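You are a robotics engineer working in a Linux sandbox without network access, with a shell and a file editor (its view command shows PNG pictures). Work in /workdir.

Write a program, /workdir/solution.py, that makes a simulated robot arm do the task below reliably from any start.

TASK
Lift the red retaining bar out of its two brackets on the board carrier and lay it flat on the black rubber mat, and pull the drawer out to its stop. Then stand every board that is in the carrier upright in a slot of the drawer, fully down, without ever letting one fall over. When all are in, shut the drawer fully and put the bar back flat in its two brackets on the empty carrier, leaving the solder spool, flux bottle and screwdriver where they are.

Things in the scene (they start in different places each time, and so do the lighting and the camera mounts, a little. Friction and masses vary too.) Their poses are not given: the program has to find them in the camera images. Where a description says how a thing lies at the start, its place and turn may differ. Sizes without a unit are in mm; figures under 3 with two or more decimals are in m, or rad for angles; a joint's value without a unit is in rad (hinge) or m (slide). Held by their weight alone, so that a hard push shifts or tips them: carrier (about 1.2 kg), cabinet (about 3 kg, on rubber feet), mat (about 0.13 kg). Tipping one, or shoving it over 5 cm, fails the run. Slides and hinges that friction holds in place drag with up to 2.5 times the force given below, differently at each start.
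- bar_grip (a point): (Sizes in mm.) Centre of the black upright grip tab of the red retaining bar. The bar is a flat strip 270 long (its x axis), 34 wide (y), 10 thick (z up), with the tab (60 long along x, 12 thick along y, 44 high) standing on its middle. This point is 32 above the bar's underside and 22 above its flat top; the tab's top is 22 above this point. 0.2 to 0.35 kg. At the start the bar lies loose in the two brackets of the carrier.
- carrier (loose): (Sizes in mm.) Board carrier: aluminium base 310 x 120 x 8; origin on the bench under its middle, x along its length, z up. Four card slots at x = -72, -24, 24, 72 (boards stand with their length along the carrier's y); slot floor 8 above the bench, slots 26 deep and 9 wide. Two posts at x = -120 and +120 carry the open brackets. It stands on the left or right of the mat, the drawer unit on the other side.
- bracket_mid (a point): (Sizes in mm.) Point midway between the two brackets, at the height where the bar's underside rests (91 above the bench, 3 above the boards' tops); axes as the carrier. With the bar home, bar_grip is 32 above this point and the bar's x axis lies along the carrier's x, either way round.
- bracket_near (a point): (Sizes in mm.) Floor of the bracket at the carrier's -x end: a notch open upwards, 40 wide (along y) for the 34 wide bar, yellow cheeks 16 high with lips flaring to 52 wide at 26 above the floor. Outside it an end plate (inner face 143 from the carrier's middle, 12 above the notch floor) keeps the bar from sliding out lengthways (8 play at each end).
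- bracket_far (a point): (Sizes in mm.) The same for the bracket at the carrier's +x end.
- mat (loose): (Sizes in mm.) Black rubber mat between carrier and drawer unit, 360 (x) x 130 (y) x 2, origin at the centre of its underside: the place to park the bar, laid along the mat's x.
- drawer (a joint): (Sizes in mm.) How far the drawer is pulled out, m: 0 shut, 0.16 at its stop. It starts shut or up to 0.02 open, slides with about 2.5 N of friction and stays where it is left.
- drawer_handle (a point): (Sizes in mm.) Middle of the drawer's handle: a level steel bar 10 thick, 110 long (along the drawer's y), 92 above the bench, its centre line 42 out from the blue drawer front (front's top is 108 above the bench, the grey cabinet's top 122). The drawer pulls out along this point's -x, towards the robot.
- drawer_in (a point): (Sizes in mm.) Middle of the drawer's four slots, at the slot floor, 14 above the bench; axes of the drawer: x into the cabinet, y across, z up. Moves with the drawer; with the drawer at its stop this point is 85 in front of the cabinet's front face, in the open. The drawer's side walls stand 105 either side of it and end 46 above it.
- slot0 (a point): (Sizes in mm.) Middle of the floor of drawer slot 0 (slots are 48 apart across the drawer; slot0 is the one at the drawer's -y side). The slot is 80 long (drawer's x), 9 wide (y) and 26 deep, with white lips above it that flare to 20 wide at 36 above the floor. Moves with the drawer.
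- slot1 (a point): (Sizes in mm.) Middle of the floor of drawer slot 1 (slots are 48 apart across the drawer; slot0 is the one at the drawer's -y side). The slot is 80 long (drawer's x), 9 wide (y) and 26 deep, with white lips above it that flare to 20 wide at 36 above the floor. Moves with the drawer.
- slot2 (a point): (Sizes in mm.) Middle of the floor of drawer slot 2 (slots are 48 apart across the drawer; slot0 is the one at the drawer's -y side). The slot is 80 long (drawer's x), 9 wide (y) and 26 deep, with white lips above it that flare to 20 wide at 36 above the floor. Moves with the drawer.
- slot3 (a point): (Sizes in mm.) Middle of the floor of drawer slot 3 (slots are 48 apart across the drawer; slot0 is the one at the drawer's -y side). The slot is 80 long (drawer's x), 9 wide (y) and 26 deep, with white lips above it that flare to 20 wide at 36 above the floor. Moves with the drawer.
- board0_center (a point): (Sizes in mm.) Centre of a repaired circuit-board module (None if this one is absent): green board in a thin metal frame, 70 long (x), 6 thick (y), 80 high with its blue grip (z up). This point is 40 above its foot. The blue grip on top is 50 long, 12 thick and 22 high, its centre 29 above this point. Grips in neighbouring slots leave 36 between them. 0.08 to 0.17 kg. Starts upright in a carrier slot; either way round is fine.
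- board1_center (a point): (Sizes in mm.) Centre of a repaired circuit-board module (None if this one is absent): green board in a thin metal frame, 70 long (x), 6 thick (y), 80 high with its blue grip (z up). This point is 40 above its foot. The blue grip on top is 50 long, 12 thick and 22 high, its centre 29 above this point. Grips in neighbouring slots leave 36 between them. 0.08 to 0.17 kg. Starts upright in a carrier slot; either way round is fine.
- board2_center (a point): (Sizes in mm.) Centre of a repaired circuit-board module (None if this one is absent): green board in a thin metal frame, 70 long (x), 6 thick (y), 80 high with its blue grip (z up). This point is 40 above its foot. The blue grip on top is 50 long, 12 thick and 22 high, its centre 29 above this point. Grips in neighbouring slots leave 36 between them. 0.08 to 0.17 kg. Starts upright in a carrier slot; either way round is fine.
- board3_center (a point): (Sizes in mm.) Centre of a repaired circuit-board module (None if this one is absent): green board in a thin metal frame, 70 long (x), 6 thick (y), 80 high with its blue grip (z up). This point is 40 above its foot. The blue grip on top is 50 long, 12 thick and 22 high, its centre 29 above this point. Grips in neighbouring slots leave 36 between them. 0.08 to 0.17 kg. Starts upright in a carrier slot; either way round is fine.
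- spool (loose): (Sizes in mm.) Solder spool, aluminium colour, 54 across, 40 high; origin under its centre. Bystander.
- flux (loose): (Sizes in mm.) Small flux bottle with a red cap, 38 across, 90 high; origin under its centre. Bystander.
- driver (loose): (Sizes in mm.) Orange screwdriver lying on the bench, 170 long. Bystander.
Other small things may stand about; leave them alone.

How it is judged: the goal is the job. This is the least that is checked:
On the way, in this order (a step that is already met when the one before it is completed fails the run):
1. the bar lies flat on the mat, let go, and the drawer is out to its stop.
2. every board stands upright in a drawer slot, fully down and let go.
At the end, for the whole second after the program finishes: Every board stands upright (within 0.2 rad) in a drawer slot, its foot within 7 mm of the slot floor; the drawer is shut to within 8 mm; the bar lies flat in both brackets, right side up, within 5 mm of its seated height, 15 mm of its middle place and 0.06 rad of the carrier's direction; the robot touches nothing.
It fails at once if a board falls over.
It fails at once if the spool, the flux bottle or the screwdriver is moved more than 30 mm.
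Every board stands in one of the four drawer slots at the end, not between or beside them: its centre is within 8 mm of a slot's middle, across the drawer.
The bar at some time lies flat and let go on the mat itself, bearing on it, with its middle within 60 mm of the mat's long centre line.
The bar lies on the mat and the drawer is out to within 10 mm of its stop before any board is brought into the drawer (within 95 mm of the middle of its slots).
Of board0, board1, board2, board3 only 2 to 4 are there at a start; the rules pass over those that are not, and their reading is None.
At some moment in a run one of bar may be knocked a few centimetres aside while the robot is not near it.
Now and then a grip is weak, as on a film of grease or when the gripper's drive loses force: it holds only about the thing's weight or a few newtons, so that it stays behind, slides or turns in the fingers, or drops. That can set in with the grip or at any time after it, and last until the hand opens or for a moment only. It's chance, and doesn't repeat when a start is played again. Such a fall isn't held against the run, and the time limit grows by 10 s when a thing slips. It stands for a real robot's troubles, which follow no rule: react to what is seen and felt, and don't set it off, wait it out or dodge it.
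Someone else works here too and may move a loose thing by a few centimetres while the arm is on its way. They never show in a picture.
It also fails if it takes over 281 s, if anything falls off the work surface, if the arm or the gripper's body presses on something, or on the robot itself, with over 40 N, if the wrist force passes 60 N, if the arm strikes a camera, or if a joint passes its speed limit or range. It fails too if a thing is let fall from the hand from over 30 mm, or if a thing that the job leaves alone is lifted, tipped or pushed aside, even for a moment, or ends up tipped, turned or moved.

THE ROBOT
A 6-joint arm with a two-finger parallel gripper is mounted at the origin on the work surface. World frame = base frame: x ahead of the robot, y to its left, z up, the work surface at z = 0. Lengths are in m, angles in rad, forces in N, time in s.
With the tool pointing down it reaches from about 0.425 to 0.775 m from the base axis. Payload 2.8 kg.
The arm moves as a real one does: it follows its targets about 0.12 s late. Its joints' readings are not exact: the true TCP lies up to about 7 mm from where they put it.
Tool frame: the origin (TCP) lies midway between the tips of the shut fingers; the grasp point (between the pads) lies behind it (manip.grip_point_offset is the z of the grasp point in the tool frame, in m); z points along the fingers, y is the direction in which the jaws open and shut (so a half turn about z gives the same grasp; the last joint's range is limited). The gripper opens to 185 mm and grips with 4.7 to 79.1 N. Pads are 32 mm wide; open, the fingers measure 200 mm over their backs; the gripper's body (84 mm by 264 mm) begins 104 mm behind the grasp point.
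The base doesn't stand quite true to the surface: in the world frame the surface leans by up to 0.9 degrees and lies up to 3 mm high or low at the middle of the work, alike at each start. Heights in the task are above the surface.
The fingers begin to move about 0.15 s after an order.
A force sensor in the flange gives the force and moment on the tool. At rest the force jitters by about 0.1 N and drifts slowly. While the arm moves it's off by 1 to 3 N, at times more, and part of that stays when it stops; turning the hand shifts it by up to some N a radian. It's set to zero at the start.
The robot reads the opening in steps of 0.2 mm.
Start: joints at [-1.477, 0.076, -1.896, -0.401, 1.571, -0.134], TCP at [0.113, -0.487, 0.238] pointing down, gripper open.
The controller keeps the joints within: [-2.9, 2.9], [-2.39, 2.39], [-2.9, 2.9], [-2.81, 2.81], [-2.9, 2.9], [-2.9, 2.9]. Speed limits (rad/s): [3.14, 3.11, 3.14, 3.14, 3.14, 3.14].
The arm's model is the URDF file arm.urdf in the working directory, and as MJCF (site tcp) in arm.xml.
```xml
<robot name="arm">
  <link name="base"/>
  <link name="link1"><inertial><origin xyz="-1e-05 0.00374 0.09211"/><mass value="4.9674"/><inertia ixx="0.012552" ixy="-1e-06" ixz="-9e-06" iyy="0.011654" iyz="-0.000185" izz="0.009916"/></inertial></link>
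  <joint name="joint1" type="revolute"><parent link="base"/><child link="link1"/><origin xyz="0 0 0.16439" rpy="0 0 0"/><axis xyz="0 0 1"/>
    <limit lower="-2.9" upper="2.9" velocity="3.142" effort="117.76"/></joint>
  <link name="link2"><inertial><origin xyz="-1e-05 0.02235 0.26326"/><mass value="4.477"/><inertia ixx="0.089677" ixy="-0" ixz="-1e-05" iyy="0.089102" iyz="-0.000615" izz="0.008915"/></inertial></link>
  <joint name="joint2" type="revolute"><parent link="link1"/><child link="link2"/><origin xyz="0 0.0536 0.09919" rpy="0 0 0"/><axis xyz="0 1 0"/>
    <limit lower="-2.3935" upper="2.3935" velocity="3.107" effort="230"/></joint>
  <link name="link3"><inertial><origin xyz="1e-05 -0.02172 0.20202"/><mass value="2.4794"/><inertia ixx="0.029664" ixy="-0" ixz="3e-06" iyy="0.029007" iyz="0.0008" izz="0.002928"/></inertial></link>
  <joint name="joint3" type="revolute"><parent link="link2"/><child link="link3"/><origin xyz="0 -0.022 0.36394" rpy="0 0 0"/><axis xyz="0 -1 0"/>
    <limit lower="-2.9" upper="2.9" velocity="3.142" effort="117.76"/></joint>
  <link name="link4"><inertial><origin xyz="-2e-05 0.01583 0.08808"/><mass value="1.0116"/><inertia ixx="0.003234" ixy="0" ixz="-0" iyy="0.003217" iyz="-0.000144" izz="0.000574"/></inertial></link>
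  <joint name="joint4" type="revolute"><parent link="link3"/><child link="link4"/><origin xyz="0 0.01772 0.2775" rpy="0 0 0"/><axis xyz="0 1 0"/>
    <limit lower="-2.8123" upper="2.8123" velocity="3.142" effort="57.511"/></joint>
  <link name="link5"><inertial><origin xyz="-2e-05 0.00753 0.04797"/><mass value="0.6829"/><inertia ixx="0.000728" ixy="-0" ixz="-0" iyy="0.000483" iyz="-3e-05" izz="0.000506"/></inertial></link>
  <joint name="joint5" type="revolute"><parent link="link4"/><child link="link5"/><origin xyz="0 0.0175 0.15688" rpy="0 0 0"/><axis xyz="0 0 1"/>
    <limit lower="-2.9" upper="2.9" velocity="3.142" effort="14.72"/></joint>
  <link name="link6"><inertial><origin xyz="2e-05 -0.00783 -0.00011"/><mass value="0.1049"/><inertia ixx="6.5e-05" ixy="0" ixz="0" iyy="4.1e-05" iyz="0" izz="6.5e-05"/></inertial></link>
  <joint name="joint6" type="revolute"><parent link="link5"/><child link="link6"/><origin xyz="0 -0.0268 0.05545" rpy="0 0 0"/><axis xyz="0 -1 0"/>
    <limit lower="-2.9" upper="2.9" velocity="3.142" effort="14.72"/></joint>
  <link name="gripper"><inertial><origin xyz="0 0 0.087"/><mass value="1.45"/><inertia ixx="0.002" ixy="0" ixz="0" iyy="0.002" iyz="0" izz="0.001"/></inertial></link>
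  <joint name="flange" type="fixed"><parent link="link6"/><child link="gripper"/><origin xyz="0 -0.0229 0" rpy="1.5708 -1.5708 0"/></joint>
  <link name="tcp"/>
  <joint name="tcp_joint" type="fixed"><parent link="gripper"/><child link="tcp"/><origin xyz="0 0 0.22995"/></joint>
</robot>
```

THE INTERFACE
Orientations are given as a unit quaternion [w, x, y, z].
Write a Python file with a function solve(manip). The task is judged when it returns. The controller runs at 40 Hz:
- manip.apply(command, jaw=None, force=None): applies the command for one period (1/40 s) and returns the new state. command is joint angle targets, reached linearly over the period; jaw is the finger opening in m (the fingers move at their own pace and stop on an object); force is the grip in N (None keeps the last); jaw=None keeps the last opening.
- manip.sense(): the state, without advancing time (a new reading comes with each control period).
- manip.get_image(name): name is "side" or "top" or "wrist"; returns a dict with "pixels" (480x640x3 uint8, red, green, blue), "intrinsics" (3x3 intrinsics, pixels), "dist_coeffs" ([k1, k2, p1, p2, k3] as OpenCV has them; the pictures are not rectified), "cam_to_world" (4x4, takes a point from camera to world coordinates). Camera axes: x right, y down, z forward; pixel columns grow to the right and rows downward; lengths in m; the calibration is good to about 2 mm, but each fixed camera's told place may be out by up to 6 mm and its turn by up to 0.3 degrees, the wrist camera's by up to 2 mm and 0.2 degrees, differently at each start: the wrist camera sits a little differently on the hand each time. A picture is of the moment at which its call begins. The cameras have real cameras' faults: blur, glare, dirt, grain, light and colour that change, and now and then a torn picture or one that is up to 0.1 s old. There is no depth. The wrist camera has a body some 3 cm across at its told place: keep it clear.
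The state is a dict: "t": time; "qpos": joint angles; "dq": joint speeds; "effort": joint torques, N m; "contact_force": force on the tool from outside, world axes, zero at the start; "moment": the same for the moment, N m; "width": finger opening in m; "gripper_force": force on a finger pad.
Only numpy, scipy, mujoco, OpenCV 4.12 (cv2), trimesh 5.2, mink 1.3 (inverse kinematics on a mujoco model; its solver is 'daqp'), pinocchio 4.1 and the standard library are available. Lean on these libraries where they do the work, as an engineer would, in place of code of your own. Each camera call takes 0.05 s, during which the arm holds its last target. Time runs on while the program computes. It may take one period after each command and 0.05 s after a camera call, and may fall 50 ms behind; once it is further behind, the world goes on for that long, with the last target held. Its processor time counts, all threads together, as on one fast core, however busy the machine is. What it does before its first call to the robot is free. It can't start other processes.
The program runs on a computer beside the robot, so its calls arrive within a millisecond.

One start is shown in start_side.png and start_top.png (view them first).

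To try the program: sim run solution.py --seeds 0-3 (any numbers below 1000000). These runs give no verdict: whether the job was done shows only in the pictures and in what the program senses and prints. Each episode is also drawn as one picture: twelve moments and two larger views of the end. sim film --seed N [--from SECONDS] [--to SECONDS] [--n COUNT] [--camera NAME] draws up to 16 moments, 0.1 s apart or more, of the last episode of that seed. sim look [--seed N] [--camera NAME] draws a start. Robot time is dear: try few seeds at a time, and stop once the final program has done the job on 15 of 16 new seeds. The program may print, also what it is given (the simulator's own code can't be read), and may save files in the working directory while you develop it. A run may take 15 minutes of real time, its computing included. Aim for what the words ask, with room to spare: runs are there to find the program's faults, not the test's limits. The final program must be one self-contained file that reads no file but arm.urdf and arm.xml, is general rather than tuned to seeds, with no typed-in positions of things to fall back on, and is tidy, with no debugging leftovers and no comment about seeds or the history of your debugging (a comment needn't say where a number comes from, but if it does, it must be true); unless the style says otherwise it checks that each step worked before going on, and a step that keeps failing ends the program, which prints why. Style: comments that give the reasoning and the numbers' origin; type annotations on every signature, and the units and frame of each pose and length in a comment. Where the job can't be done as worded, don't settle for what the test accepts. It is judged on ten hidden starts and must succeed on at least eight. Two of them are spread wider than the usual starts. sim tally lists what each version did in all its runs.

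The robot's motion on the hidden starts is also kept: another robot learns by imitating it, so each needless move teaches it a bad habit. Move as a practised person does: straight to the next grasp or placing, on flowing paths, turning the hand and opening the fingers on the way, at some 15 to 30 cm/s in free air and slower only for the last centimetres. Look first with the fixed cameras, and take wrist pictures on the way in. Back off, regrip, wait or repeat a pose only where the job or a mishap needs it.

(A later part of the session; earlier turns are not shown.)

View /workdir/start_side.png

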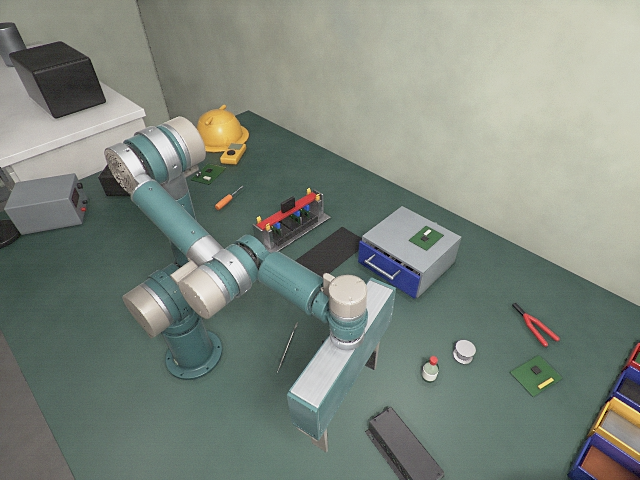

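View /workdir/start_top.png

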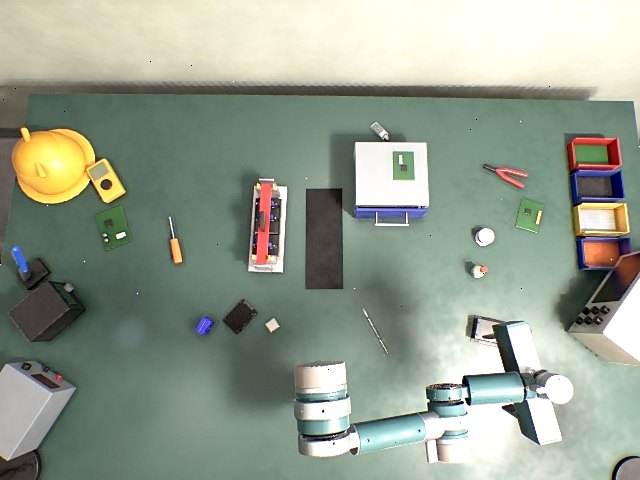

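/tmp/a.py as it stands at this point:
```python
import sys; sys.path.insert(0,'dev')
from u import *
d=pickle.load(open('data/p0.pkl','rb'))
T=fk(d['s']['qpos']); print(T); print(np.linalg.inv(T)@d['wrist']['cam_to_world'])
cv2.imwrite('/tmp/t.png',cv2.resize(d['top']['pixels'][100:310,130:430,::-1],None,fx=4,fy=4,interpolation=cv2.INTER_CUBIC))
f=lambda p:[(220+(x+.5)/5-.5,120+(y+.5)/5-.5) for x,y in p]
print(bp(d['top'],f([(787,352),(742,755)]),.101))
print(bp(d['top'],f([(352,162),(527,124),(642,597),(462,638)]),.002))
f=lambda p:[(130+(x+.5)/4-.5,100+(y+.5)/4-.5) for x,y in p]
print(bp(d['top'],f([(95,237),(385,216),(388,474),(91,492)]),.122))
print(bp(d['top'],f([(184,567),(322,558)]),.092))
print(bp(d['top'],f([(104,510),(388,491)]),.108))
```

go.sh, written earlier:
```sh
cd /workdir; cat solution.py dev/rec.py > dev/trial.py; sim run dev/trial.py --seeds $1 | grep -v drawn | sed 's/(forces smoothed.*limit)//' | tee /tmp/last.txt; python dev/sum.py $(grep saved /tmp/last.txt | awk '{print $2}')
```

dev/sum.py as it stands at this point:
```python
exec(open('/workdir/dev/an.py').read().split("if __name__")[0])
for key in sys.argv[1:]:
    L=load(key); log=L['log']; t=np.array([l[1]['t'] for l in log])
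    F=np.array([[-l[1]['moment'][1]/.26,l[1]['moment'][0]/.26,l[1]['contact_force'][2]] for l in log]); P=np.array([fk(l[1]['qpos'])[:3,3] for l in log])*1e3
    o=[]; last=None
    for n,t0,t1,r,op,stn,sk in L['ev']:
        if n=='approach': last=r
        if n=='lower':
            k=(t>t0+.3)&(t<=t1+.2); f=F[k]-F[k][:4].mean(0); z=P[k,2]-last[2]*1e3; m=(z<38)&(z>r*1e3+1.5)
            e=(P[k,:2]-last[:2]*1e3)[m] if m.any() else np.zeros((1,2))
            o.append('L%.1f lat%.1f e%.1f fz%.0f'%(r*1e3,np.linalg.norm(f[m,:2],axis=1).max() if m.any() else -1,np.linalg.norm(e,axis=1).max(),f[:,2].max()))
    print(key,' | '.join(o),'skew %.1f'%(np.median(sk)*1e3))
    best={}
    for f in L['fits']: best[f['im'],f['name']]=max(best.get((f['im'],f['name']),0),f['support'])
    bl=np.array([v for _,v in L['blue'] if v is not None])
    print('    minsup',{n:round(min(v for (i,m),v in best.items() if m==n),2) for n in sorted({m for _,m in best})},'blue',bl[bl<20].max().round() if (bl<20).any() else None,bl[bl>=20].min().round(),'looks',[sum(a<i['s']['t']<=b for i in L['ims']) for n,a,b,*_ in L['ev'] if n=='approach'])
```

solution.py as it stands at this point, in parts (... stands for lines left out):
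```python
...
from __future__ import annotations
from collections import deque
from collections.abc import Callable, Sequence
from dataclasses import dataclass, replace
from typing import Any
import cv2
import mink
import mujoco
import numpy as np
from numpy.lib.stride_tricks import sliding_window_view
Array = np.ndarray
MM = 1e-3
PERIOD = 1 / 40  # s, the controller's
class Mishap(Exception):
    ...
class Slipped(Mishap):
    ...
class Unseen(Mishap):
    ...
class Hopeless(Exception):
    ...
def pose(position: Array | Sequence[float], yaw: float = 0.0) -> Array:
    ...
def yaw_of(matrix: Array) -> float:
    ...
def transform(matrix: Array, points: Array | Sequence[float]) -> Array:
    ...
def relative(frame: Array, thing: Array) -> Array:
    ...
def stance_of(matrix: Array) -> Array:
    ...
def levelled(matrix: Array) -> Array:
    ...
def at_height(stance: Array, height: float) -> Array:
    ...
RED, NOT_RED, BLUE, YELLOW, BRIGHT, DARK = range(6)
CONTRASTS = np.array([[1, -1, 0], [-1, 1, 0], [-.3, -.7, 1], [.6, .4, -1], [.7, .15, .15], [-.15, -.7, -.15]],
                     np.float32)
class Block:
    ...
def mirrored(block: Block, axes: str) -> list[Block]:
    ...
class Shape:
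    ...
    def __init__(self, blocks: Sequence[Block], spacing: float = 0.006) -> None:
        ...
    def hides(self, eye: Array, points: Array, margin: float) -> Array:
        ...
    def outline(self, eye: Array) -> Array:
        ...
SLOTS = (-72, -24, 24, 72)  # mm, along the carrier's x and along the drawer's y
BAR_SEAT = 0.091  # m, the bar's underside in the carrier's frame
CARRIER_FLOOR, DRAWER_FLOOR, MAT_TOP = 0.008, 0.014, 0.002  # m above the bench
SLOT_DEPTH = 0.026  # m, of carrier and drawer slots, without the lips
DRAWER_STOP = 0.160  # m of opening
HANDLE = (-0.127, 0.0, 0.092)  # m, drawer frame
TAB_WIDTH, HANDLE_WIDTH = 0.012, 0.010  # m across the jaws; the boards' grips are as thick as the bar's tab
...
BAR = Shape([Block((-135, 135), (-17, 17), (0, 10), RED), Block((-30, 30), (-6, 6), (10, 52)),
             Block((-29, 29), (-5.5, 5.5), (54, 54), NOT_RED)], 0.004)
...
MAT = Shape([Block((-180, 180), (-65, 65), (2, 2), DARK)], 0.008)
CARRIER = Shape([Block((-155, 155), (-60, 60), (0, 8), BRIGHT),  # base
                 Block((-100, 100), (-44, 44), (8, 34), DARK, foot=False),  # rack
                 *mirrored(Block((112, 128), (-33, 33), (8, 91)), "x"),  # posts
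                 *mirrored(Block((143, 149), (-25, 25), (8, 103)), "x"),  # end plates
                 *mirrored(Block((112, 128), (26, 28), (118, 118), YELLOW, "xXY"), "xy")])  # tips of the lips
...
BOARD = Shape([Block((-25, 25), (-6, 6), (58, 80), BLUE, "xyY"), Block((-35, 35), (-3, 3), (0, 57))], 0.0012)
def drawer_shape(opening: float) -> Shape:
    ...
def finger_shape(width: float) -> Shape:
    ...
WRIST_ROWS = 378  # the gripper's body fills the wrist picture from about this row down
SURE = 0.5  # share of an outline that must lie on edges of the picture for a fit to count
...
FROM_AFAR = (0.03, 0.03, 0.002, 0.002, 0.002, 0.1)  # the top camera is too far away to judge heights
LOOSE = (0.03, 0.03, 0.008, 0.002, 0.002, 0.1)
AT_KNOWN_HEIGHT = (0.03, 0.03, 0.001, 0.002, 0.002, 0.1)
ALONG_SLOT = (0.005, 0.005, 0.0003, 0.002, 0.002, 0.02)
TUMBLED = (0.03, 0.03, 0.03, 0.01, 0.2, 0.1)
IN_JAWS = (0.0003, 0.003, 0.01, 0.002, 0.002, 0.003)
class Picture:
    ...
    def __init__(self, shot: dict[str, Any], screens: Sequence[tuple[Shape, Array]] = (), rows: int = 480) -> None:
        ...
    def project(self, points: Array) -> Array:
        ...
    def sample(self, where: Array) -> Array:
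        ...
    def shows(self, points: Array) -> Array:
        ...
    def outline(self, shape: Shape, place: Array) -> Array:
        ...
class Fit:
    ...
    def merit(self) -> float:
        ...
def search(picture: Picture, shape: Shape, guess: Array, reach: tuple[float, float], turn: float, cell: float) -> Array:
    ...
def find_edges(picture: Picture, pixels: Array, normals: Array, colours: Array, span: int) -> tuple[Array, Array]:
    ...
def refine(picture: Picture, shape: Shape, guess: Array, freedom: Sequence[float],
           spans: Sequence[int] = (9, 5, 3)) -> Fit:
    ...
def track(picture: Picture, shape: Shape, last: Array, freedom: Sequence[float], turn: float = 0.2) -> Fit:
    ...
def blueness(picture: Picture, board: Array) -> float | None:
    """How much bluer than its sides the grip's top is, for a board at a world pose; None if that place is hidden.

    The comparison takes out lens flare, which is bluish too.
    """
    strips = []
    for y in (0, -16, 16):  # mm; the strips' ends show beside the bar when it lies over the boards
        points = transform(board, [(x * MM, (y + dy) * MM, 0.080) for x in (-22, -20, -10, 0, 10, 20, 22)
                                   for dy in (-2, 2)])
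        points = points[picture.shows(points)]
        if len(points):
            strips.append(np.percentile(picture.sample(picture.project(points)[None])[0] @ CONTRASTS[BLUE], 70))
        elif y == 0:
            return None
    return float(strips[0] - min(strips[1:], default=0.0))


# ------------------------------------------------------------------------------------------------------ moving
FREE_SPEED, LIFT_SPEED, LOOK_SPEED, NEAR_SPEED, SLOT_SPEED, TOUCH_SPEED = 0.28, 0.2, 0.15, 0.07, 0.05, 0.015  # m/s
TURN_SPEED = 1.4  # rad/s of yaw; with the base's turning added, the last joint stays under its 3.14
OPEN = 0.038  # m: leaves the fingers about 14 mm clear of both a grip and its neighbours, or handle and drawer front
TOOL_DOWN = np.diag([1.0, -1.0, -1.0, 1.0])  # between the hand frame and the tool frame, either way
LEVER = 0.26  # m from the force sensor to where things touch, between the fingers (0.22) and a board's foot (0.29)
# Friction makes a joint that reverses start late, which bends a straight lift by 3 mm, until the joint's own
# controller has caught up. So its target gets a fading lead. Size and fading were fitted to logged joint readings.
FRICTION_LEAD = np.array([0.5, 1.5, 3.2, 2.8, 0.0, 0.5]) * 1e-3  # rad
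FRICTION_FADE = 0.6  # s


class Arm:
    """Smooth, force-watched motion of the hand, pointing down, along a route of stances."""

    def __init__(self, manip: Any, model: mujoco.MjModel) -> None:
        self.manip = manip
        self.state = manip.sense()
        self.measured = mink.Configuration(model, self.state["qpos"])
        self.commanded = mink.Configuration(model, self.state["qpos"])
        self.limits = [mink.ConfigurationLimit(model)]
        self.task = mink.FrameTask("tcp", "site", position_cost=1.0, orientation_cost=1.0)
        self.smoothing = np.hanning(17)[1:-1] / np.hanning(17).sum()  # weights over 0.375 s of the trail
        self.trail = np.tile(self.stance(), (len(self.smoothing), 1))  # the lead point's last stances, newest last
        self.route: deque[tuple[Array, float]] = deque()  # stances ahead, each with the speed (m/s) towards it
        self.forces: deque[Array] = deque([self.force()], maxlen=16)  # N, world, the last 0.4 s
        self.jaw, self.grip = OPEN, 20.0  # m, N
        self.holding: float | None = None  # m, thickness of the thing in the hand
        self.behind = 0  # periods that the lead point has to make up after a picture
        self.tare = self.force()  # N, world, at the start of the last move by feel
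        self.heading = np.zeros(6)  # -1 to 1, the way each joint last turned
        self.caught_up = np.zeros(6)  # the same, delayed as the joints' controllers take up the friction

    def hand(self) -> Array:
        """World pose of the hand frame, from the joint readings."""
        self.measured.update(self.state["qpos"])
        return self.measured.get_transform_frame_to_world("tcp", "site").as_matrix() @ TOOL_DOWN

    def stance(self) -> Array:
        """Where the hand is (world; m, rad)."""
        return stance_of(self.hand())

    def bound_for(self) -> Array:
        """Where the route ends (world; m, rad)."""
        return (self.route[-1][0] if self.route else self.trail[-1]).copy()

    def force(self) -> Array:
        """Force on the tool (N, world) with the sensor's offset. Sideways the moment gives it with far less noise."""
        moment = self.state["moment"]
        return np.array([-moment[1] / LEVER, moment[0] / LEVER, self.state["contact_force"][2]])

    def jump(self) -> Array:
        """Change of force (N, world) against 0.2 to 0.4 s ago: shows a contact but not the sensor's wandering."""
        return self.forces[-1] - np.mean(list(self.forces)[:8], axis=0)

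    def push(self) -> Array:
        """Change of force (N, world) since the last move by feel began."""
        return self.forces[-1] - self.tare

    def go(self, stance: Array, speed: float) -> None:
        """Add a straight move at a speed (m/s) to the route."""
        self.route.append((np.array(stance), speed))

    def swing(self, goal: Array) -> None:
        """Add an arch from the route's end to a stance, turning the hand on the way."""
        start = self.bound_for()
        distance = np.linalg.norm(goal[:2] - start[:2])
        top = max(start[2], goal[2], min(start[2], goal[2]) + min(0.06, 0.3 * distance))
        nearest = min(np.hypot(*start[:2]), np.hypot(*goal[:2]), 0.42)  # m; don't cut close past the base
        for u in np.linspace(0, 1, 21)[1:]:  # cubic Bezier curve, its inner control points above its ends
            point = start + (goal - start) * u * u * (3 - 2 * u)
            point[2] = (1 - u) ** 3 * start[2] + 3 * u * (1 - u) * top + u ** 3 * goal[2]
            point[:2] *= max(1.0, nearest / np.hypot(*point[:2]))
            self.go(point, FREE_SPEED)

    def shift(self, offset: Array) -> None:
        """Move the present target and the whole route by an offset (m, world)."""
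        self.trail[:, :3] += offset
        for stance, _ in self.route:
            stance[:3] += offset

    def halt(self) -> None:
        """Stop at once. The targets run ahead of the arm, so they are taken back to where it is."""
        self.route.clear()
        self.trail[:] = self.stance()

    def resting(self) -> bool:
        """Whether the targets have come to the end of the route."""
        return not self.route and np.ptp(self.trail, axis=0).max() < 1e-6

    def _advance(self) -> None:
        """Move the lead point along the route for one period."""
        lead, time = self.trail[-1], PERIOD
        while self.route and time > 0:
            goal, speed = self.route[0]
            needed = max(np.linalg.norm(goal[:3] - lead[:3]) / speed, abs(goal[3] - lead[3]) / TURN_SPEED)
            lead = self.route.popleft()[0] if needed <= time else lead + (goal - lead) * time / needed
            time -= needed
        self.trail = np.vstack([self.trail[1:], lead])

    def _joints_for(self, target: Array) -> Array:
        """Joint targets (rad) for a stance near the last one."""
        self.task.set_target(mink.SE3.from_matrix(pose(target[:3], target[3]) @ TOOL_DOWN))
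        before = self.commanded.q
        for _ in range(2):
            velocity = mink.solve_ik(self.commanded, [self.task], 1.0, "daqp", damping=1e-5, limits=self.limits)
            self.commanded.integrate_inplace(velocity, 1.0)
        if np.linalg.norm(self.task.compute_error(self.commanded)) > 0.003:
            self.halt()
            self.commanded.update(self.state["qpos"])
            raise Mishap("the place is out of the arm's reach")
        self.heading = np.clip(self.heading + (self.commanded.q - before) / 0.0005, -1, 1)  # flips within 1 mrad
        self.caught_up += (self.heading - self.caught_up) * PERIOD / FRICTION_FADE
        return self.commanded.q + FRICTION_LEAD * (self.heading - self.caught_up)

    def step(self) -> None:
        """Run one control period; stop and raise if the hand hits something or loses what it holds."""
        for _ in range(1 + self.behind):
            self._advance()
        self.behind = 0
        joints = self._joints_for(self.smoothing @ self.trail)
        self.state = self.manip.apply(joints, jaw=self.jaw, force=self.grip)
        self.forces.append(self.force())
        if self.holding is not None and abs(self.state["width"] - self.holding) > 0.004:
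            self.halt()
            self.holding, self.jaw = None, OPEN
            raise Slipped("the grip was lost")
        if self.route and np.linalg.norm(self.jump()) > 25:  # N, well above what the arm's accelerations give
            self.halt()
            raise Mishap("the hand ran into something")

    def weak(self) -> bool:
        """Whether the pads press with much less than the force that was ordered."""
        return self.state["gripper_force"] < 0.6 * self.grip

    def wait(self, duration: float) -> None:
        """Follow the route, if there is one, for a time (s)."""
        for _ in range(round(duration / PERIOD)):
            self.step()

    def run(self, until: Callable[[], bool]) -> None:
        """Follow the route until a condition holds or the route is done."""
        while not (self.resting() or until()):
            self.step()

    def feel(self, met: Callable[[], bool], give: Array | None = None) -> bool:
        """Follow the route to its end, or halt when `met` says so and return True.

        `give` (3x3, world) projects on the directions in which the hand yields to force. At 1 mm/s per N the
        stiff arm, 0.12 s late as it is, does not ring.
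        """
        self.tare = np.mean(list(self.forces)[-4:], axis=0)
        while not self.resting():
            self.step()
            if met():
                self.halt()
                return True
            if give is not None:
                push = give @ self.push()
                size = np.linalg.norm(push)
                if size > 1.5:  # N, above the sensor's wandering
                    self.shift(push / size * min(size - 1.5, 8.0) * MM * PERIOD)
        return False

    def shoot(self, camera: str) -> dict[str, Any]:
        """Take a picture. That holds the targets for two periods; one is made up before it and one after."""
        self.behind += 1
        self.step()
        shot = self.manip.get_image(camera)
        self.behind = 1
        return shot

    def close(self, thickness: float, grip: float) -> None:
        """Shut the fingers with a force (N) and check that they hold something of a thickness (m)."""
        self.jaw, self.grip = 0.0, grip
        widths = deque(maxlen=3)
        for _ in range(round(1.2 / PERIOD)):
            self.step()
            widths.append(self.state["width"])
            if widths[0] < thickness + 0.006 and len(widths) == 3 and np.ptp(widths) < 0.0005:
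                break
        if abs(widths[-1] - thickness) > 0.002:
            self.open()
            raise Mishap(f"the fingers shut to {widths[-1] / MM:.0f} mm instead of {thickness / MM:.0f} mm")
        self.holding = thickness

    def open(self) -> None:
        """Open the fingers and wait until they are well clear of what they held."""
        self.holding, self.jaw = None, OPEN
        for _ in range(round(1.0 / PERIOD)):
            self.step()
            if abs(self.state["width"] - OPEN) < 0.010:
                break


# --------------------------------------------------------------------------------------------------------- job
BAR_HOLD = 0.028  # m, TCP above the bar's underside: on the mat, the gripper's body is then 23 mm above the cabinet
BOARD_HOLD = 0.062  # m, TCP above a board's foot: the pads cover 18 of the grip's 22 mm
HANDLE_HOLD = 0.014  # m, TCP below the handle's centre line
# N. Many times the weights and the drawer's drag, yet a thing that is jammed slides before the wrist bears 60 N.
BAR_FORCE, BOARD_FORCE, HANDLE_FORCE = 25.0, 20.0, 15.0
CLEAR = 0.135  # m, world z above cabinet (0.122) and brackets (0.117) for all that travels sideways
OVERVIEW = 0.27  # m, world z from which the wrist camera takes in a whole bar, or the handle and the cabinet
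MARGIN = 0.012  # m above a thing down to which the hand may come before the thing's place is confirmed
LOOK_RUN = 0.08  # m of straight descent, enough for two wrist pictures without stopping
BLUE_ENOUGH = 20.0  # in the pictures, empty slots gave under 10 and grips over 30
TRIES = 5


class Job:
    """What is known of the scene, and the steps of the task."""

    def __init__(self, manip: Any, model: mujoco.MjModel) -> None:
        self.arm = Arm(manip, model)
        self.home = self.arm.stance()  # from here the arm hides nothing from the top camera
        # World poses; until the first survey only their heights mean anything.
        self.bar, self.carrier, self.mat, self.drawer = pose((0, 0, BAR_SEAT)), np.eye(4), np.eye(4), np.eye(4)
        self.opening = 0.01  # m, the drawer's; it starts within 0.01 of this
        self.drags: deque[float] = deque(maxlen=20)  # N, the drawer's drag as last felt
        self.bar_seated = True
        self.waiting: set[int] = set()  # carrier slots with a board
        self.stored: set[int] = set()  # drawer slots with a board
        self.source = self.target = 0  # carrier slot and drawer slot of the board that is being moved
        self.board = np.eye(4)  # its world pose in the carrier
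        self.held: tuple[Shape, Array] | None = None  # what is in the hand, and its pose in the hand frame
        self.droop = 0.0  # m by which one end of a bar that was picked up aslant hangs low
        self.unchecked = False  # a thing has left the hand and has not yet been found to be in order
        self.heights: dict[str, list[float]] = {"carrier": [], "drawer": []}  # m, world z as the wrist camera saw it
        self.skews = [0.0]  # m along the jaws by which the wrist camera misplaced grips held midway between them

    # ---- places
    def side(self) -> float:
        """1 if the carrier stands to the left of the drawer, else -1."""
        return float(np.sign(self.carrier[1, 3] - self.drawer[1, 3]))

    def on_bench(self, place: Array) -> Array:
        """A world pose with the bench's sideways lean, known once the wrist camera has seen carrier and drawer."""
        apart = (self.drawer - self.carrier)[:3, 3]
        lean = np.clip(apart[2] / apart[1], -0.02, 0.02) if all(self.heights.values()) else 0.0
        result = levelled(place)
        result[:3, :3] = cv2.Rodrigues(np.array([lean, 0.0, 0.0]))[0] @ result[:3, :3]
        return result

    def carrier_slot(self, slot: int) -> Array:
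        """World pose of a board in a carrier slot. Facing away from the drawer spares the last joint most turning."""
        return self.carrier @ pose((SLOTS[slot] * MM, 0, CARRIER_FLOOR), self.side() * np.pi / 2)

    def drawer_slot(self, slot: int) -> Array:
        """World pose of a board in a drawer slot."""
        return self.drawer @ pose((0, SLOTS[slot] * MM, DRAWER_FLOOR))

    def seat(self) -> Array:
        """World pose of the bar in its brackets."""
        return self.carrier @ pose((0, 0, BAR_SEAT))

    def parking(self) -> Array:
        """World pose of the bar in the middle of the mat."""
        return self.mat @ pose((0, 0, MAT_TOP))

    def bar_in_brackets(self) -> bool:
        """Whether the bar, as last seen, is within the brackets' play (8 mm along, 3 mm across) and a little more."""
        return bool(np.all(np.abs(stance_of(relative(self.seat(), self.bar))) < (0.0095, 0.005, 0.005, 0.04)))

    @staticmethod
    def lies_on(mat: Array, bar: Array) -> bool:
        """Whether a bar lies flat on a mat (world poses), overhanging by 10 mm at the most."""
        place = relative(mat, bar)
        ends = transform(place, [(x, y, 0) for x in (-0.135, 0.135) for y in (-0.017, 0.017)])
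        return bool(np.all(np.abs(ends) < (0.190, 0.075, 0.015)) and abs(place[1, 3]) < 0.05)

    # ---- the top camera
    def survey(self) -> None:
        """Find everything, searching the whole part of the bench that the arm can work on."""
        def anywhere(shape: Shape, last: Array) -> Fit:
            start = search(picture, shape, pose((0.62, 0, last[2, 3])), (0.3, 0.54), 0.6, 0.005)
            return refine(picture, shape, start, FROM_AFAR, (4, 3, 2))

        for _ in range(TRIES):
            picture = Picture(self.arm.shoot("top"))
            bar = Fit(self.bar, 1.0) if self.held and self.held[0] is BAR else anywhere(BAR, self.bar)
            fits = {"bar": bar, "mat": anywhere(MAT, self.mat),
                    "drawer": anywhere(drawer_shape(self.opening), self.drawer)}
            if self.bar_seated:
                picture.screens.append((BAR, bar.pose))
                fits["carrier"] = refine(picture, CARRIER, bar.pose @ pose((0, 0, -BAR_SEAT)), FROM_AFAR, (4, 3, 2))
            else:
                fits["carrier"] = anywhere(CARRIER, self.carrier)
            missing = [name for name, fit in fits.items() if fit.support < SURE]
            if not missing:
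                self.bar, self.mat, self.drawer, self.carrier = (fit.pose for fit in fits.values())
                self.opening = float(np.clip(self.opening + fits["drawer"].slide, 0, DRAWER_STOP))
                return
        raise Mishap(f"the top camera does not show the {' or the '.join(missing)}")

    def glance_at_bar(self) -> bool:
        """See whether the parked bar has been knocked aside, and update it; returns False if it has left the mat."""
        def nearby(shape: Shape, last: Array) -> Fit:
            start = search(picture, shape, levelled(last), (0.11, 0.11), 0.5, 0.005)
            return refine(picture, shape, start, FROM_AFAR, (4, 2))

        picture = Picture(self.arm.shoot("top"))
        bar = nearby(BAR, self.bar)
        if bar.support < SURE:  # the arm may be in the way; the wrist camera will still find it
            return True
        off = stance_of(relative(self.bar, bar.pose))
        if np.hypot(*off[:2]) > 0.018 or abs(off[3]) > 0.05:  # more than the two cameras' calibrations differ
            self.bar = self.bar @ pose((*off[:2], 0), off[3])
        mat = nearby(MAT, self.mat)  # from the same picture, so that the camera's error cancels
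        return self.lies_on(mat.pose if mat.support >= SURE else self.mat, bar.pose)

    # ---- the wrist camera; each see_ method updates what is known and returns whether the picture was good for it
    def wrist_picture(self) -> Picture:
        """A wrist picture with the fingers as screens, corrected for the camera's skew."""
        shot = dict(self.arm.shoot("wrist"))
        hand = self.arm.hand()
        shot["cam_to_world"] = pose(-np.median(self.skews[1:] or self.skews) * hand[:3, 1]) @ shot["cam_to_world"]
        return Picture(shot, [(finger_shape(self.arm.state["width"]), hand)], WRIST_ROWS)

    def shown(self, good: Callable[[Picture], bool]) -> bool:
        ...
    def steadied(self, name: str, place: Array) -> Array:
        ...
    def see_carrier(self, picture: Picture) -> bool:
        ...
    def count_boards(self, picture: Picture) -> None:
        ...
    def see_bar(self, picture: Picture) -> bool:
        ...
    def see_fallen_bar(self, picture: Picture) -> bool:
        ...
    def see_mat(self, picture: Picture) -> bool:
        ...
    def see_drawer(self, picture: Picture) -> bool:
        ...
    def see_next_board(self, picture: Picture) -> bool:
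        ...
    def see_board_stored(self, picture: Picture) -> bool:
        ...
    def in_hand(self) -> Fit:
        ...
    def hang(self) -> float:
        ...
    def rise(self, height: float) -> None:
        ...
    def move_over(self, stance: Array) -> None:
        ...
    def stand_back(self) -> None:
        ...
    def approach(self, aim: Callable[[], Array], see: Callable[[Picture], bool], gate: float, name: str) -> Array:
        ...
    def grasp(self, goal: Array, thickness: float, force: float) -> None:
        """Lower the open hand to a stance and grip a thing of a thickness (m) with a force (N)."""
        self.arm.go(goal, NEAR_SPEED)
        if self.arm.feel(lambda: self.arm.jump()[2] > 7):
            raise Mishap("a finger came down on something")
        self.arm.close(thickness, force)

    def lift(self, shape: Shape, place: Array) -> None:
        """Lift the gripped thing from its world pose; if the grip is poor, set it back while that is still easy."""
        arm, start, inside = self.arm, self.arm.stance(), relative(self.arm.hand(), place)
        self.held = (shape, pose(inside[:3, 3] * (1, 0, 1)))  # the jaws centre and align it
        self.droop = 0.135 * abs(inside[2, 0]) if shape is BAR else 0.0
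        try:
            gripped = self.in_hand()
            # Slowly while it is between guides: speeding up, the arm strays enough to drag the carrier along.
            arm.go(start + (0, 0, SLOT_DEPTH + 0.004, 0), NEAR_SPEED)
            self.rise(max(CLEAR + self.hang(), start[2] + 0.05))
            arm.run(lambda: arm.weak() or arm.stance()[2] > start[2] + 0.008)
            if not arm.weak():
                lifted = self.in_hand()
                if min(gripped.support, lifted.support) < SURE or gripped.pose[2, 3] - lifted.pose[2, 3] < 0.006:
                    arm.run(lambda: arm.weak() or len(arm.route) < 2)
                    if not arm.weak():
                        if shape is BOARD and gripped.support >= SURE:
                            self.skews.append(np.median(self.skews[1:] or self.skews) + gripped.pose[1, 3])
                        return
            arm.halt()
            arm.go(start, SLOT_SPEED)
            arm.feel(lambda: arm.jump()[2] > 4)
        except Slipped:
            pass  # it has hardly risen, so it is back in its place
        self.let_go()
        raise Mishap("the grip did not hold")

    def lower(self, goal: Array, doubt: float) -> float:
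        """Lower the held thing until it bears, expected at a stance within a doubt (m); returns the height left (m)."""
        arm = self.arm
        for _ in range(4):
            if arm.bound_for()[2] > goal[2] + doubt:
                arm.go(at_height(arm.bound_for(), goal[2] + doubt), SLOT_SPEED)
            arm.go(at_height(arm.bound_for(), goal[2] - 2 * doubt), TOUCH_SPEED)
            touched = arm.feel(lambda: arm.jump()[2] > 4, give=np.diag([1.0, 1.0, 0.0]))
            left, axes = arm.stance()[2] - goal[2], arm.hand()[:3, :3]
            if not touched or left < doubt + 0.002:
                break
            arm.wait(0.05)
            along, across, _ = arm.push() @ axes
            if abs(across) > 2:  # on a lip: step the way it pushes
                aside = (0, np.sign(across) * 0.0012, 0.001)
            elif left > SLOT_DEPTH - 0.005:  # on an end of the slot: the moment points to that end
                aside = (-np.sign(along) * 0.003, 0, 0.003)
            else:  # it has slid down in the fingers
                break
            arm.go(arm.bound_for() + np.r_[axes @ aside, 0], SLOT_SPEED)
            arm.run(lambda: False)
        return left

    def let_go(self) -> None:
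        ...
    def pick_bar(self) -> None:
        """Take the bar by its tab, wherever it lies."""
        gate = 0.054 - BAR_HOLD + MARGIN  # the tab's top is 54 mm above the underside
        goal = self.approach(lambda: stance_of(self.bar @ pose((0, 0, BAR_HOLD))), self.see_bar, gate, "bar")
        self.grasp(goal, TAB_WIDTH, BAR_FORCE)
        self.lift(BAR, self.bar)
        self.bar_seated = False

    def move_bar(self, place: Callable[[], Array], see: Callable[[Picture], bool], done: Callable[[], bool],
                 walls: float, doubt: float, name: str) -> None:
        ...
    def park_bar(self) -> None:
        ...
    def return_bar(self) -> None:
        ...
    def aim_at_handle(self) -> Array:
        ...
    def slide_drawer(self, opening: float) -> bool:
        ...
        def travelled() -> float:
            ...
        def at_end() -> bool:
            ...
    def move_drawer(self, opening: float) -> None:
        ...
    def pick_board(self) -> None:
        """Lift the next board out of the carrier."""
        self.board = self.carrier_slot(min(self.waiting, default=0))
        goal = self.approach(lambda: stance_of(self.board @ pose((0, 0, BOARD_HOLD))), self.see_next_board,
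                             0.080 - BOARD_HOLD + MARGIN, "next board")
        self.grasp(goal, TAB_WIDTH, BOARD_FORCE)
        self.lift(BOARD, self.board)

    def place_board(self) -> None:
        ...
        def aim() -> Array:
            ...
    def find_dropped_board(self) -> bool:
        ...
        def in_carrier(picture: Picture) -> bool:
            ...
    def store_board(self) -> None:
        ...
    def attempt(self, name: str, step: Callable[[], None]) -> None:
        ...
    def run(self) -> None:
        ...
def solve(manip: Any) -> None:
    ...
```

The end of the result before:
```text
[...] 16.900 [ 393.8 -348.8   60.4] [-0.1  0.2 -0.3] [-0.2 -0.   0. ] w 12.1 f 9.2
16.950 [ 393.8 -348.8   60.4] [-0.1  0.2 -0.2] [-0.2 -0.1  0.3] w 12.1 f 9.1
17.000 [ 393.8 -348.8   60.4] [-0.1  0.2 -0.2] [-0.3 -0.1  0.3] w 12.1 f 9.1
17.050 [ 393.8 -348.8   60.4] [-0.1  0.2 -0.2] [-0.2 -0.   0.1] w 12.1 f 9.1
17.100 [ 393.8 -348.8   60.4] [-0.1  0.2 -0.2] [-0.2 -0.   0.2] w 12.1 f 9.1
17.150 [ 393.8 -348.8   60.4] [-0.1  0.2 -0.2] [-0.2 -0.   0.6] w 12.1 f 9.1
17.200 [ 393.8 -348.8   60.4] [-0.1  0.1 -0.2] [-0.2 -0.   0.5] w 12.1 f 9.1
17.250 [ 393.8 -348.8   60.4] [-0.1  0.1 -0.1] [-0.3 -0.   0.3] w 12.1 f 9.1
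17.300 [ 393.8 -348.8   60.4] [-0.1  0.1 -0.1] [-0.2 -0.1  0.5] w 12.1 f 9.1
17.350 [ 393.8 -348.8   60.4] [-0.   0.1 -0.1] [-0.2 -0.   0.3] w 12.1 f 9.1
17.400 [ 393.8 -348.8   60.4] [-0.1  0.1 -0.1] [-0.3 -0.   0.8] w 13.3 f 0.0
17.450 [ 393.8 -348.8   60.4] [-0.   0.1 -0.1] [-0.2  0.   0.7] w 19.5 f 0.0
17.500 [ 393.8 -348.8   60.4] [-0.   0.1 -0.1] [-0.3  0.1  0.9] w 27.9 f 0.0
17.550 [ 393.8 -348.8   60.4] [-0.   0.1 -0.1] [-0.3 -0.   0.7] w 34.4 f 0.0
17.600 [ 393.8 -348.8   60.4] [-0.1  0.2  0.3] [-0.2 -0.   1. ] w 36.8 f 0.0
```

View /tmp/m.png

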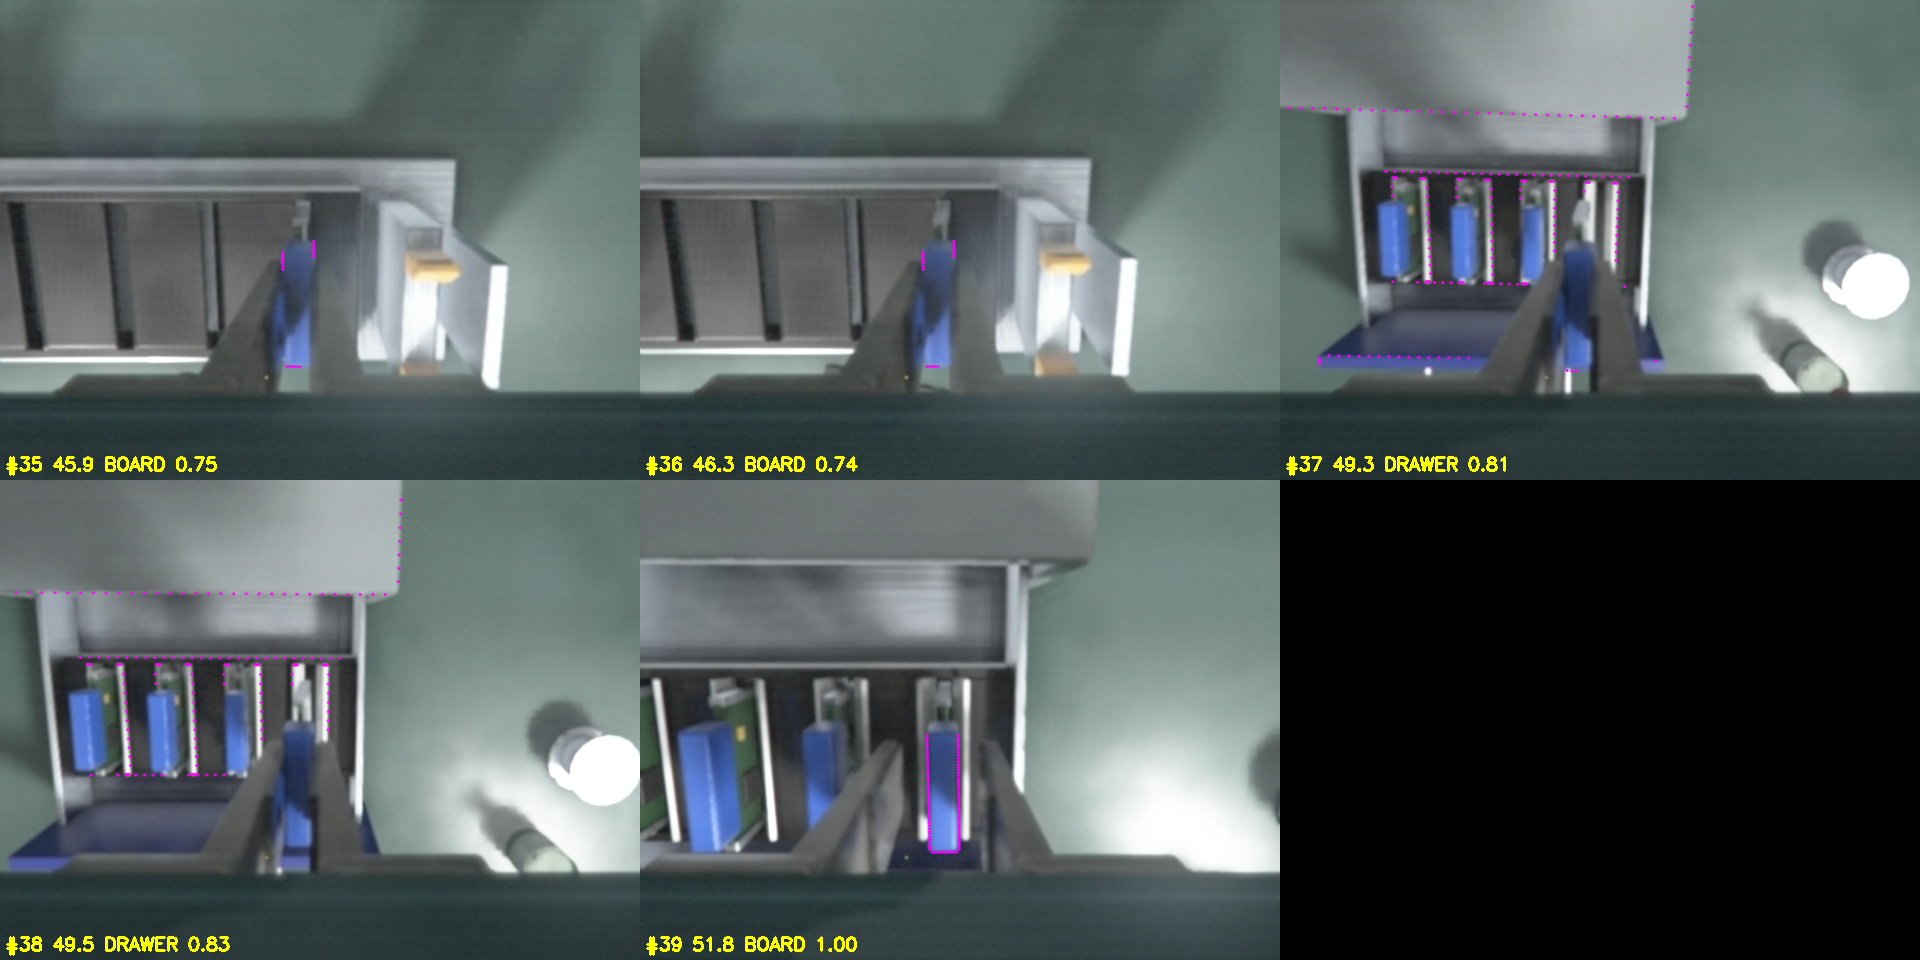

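```bash
cd /workdir; python - <<'E'
s=open('solution.py').read()
def rep(a,b):
    global s
    assert s.count(a)==1,(s.count(a),a); s=s.replace(a,b)
def cut(a,b,new=''):
    global s
    i=s.index(a); j=s.index(b,i); s=s[:i]+new+s[j:]
rep('''with much less than the force that was ordered."""
        return self.state["gripper_force"] < 0.6''','''with clearly less than the force that was ordered."""
        return self.state["gripper_force"] < 0.75''')
rep("np.ptp(self.trail, axis=0).max() < 1e-6","np.ptp(self.trail, axis=0).max() < 0.0003")
rep("-np.median(self.skews[1:] or self.skews) * hand[:3, 1]","-self.skew() * hand[:3, 1]")
rep("        self.skews = [0.0]  # m along the jaws by which the wrist camera misplaced grips held midway between them","        self.skews: list[float] = []  # m along the jaws by which the wrist camera misplaced each board in the hand")
rep('''    def wrist_picture(self)''','''    def skew(self) -> float:
        """The camera's error along the jaws (m, hand frame). It shows on a gripped board, which the jaws centre."""
        return float(np.median(self.skews)) if self.skews else 0.0

    def wrist_picture(self)''')
cut("    def lift(self","    def lower(self",'''    def lift(self) -> bool:
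        """Start lifting the gripped thing; returns whether the grip holds, while setting it back is still easy."""
        arm, start = self.arm, self.arm.stance()
        gripped = self.in_hand()
        # Slowly while it is between guides: speeding up, the arm strays enough to drag the carrier along.
        arm.go(start + (0, 0, SLOT_DEPTH + 0.004, 0), NEAR_SPEED)
        self.rise(max(CLEAR + self.hang(), start[2] + 0.05))
        arm.run(lambda: arm.weak() or arm.stance()[2] > start[2] + 0.008)
        if arm.weak():
            return False
        lifted = self.in_hand()
        if min(gripped.support, lifted.support) >= SURE and gripped.pose[2, 3] - lifted.pose[2, 3] > 0.006:
            return False
        if self.held[0] is BOARD and gripped.support >= SURE:
            self.skews.append(self.skew() + gripped.pose[1, 3])
        return True

    def take(self, goal: Array, shape: Shape, place: Array, force: float) -> None:
        """Grip a thing at a world pose, from a stance and with a force (N), and lift it. A poor grip is renewed."""
        arm = self.arm
        for _ in range(2):
            self.grasp(goal, TAB_WIDTH, force)
            inside = relative(arm.hand(), place)
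            self.held = (shape, pose(inside[:3, 3] * (1, 0, 1)))  # the jaws centre and align it
            self.droop = 0.135 * abs(inside[2, 0]) if shape is BAR else 0.0
            try:
                if self.lift():
                    return
                print(f"At {arm.state['t']:.1f} s the grip is weak; gripping anew.")
                arm.halt()
                arm.go(goal, SLOT_SPEED)
                arm.feel(lambda: arm.jump()[2] > 4)
            except Slipped:
                self.let_go()  # it has hardly risen and is back in its place, which only needs a new look
                raise
            self.let_go()
        raise Mishap("the grip stays weak")

''')
rep('''        self.grasp(goal, TAB_WIDTH, BAR_FORCE)
        self.lift(BAR, self.bar)''','''        self.take(goal, BAR, self.bar, BAR_FORCE)''')
rep('''        self.grasp(goal, TAB_WIDTH, BOARD_FORCE)
        self.lift(BOARD, self.board)''','''        self.take(goal, BOARD, self.board, BOARD_FORCE)''')
open('solution.py','w').write(s)
E
sed -i 's/np.median(sk)/np.median(sk or [0])/' dev/sum.py; sed -i 's/sk\[1:\]/sk/' dev/ins.py
cat > dev/faults.py <<'E'

# ---- fault injection (not part of the solution)
_N = {}; _S = dict(drop=None, open=False, black=0, weak=0)
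def _count(k): _N[k] = _N.get(k, 0) + 1; return (k, _N[k])
_ap, _gi, _init = _Rec.apply, _Rec.get_image, Job.__init__
def _i(self, *a): _init(self, *a); _S['job'] = self
Job.__init__ = _i
def _apply(s, q, jaw=None, force=None):
    if _S['drop'] and _S['drop'](): _S['drop'] = None; _S['open'] = True; print('  [inject: fingers forced open]')
    if jaw: _S['open'] = False; _S['weak'] = 0
    return _ap(s, q, .022 if _S['open'] else jaw, 6. if _S['weak'] else force)
def _image(s, n):
    im = _gi(s, n)
    if n == 'wrist' and _S['black']: _S['black'] -= 1; im = dict(im, pixels=im['pixels'] * 0)
    return im
_Rec.apply, _Rec.get_image = _apply, _image
_lower, _slide, _appr, _lift, _pick = Job.lower, Job.slide_drawer, Job.approach, Job.lift, Job.pick_board
def lower(self, goal, doubt):
    f = FAULTS.get(_count('lower'))
    if f == 'drop': _S['drop'] = lambda: self.arm.stance()[2] < goal[2] + .024
    elif f is not None:
        d = np.r_[self.arm.hand()[:3, :3] @ (*f, 0), 0]; print('  [inject: aim error]', f); self.arm.go(self.arm.bound_for() + d, .1)
    return _lower(self, goal, doubt)
def slide(self, o):
    f = FAULTS.get(_count('slide')); p = self.arm.stance()
    if f == 'drop': _S['drop'] = lambda: np.linalg.norm(self.arm.stance() - p) > .06
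    return _slide(self, o) and f != 'unfelt'
def appr(self, aim, see, gate, name):
    f = FAULTS.get(_count(name))
    if f == 'black': _S['black'] = 14; print('  [inject: blind]')
    if f == 'moved':
        print('  [inject: carrier belief moved]'); D = pose((.03, -.035, 0)); self.carrier = D @ self.carrier @ pose((0, 0, 0), .1); self.board = self.carrier_slot(min(self.waiting, default=0))
        if self.bar_seated: self.bar = self.seat()
    return _appr(self, aim, see, gate, name)
def lift(self):
    f = FAULTS.get(_count('lift')); z = self.arm.stance()[2]
    if f == 'weak': _S['weak'] = 1
    if f == 'early': _S['drop'] = lambda: True
    if f == 'drop': _S['drop'] = lambda: self.arm.stance()[2] > z + .002
    return _lift(self)
Job.lower, Job.slide_drawer, Job.approach, Job.lift = lower, slide, appr, lift
E
cat > dev/fgo.sh <<'E'
cd /workdir; (cat solution.py dev/rec.py dev/faults.py; echo "FAULTS=$2") > dev/ftrial.py; sim run dev/ftrial.py --seeds $1 | sed 's/(forces smoothed.*limit)//' | tee /tmp/last.txt; python dev/sum.py $(grep saved /tmp/last.txt | awk '{print $2}')
E
bash dev/fgo.sh 15 "{('lower',1):'drop',('slide',1):'drop',('lower',2):'drop',('lower',3):(0,.004),('lower',4):(.008,0),('slide',3):'unfelt',('lower',6):'drop'}"
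bash dev/fgo.sh 14 "{('bar',1):'moved',('slide',1):'unfelt',('lift',1):'weak',('lift',3):'drop',('lift',5):'early',('next board',4):'moved',(\"drawer's slots\",2):'black',('brackets',1):'moved',('lift',9):'drop'}"
```

```text
seed 15: ran (81.47 s, 0.12 s of it while the program computed)
  peaks : {'wrist_N': 25.69, 'joint_speed': 0.5}; upsets: ['bar knocked at 31.6 s']
  printed:
      [inject: fingers forced open]
    At 6.8 s, trying to park the bar: the grip was lost.
      [inject: fingers forced open]
    At 12.8 s, trying to open the drawer: the grip was lost.
      [inject: fingers forced open]
    At 24.1 s, trying to store a board: the grip was lost.
      [inject: aim error] (0, 0.004)
    At 35.0 s, trying to store a board: the board is caught 26 mm above the slot's floor.
      [inject: aim error] (0.008, 0)
    At 39.1 s, trying to store a board: the board is caught 25 mm above the slot's floor.
    At 46.2 s the grip is weak; gripping anew.
      [inject: fingers forced open]
    At 51.9 s, trying to store a board: the grip was lost.
    The drawer's end was not felt; looking at the gap.
    Done: 4 boards stored, drawer shut, bar back in its brackets.
    saved 2263110
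seed 15 drawn, picture: /workdir/pics/film_47_15.png
1 run
2263110 L26.5 lat5.1 e6.1 fz22 | L24.9 lat0.3 e12.3 fz24 | L-0.0 lat0.2 e1.1 fz9 | L1.3 lat0.1 e1.9 fz6 | L1.9 lat0.2 e3.0 fz7 skew 2.2
    minsup {'BAR': 0.96, 'BOARD': 0.83, 'CARRIER': 0.82, 'DRAWER': 0.58, 'MAT': 0.96} blue 5.0 61.0 looks [2, 2, 2, 3, 2, 3, 2, 2, 2, 2, 2, 2, 2, 2, 2, 2, 2]
seed 14: stopped at 90.63 s: the program stopped with an error, or used up its computing time (90.63 s, 0.11 s of it while the program computed)
  peaks : {'wrist_N': 16.45, 'joint_speed': 0.58}; upsets: ['bar knocked at 21.6 s']
  printed:
    Exception ignored in: <_io.BufferedWriter name='data/run_2500485.pkl'>
    Traceback (most recent call last):
      File "/workdir/dev/ftrial.py", line 1158, in solve
        k = int(abs(_L['ims'][0]['cam_to_world'][0, 3]) * 1e7); _pk.dump(_L, open(f'data/run_{k}.pkl', 'wb')); print('saved', k)
    OSError: [Errno 27] File too large
    Traceback (most recent call last):
      File "/workdir/dev/ftrial.py", line 1158, in solve
        k = int(abs(_L['ims'][0]['cam_to_world'][0, 3]) * 1e7); _pk.dump(_L, open(f'data/run_{k}.pkl', 'wb')); print('saved', k)
                                                                ~~~~~~~~^^^^^^^^^^^^^^^^^^^^^^^^^^^^^^^^^^^^^
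    OSError: [Errno 27] File too large
      [inject: carrier belief moved]
    At 5.4 s the grip is weak; gripping anew.
    The drawer's end was not felt; looking at the gap.
      [inject: fingers forced open]
    At 24.2 s, trying to store a board: the grip was lost.
      [inject: blind]
    At 32.3 s, trying to store a board: the wrist camera does not show the drawer's slots clearly.
      [inject: fingers forced open]
    At 43.2 s the grip is weak; gripping anew.
    At 43.4 s, trying to store a board: the grip was lost.
      [inject: carrier belief moved]
    At 79.5 s the grip is weak; gripping anew.
      [inject: fingers forced open]
      [inject: carrier belief moved]
    At 80.9 s, trying to put the bar back: the grip was lost.
    Done: 4 boards stored, drawer shut, bar back in its brackets.
seed 14 drawn, picture: /workdir/pics/film_48_14.png
1 run
Traceback (most recent call last):
  File "/workdir/dev/sum.py", line 3, in <module>
    L=load(key); log=L['log']; t=np.array([l[1]['t'] for l in log])
  File "<string>", line 4, in load
FileNotFoundError: [Errno 2] No such file or directory: '/workdir/data/run_=.pkl'
```

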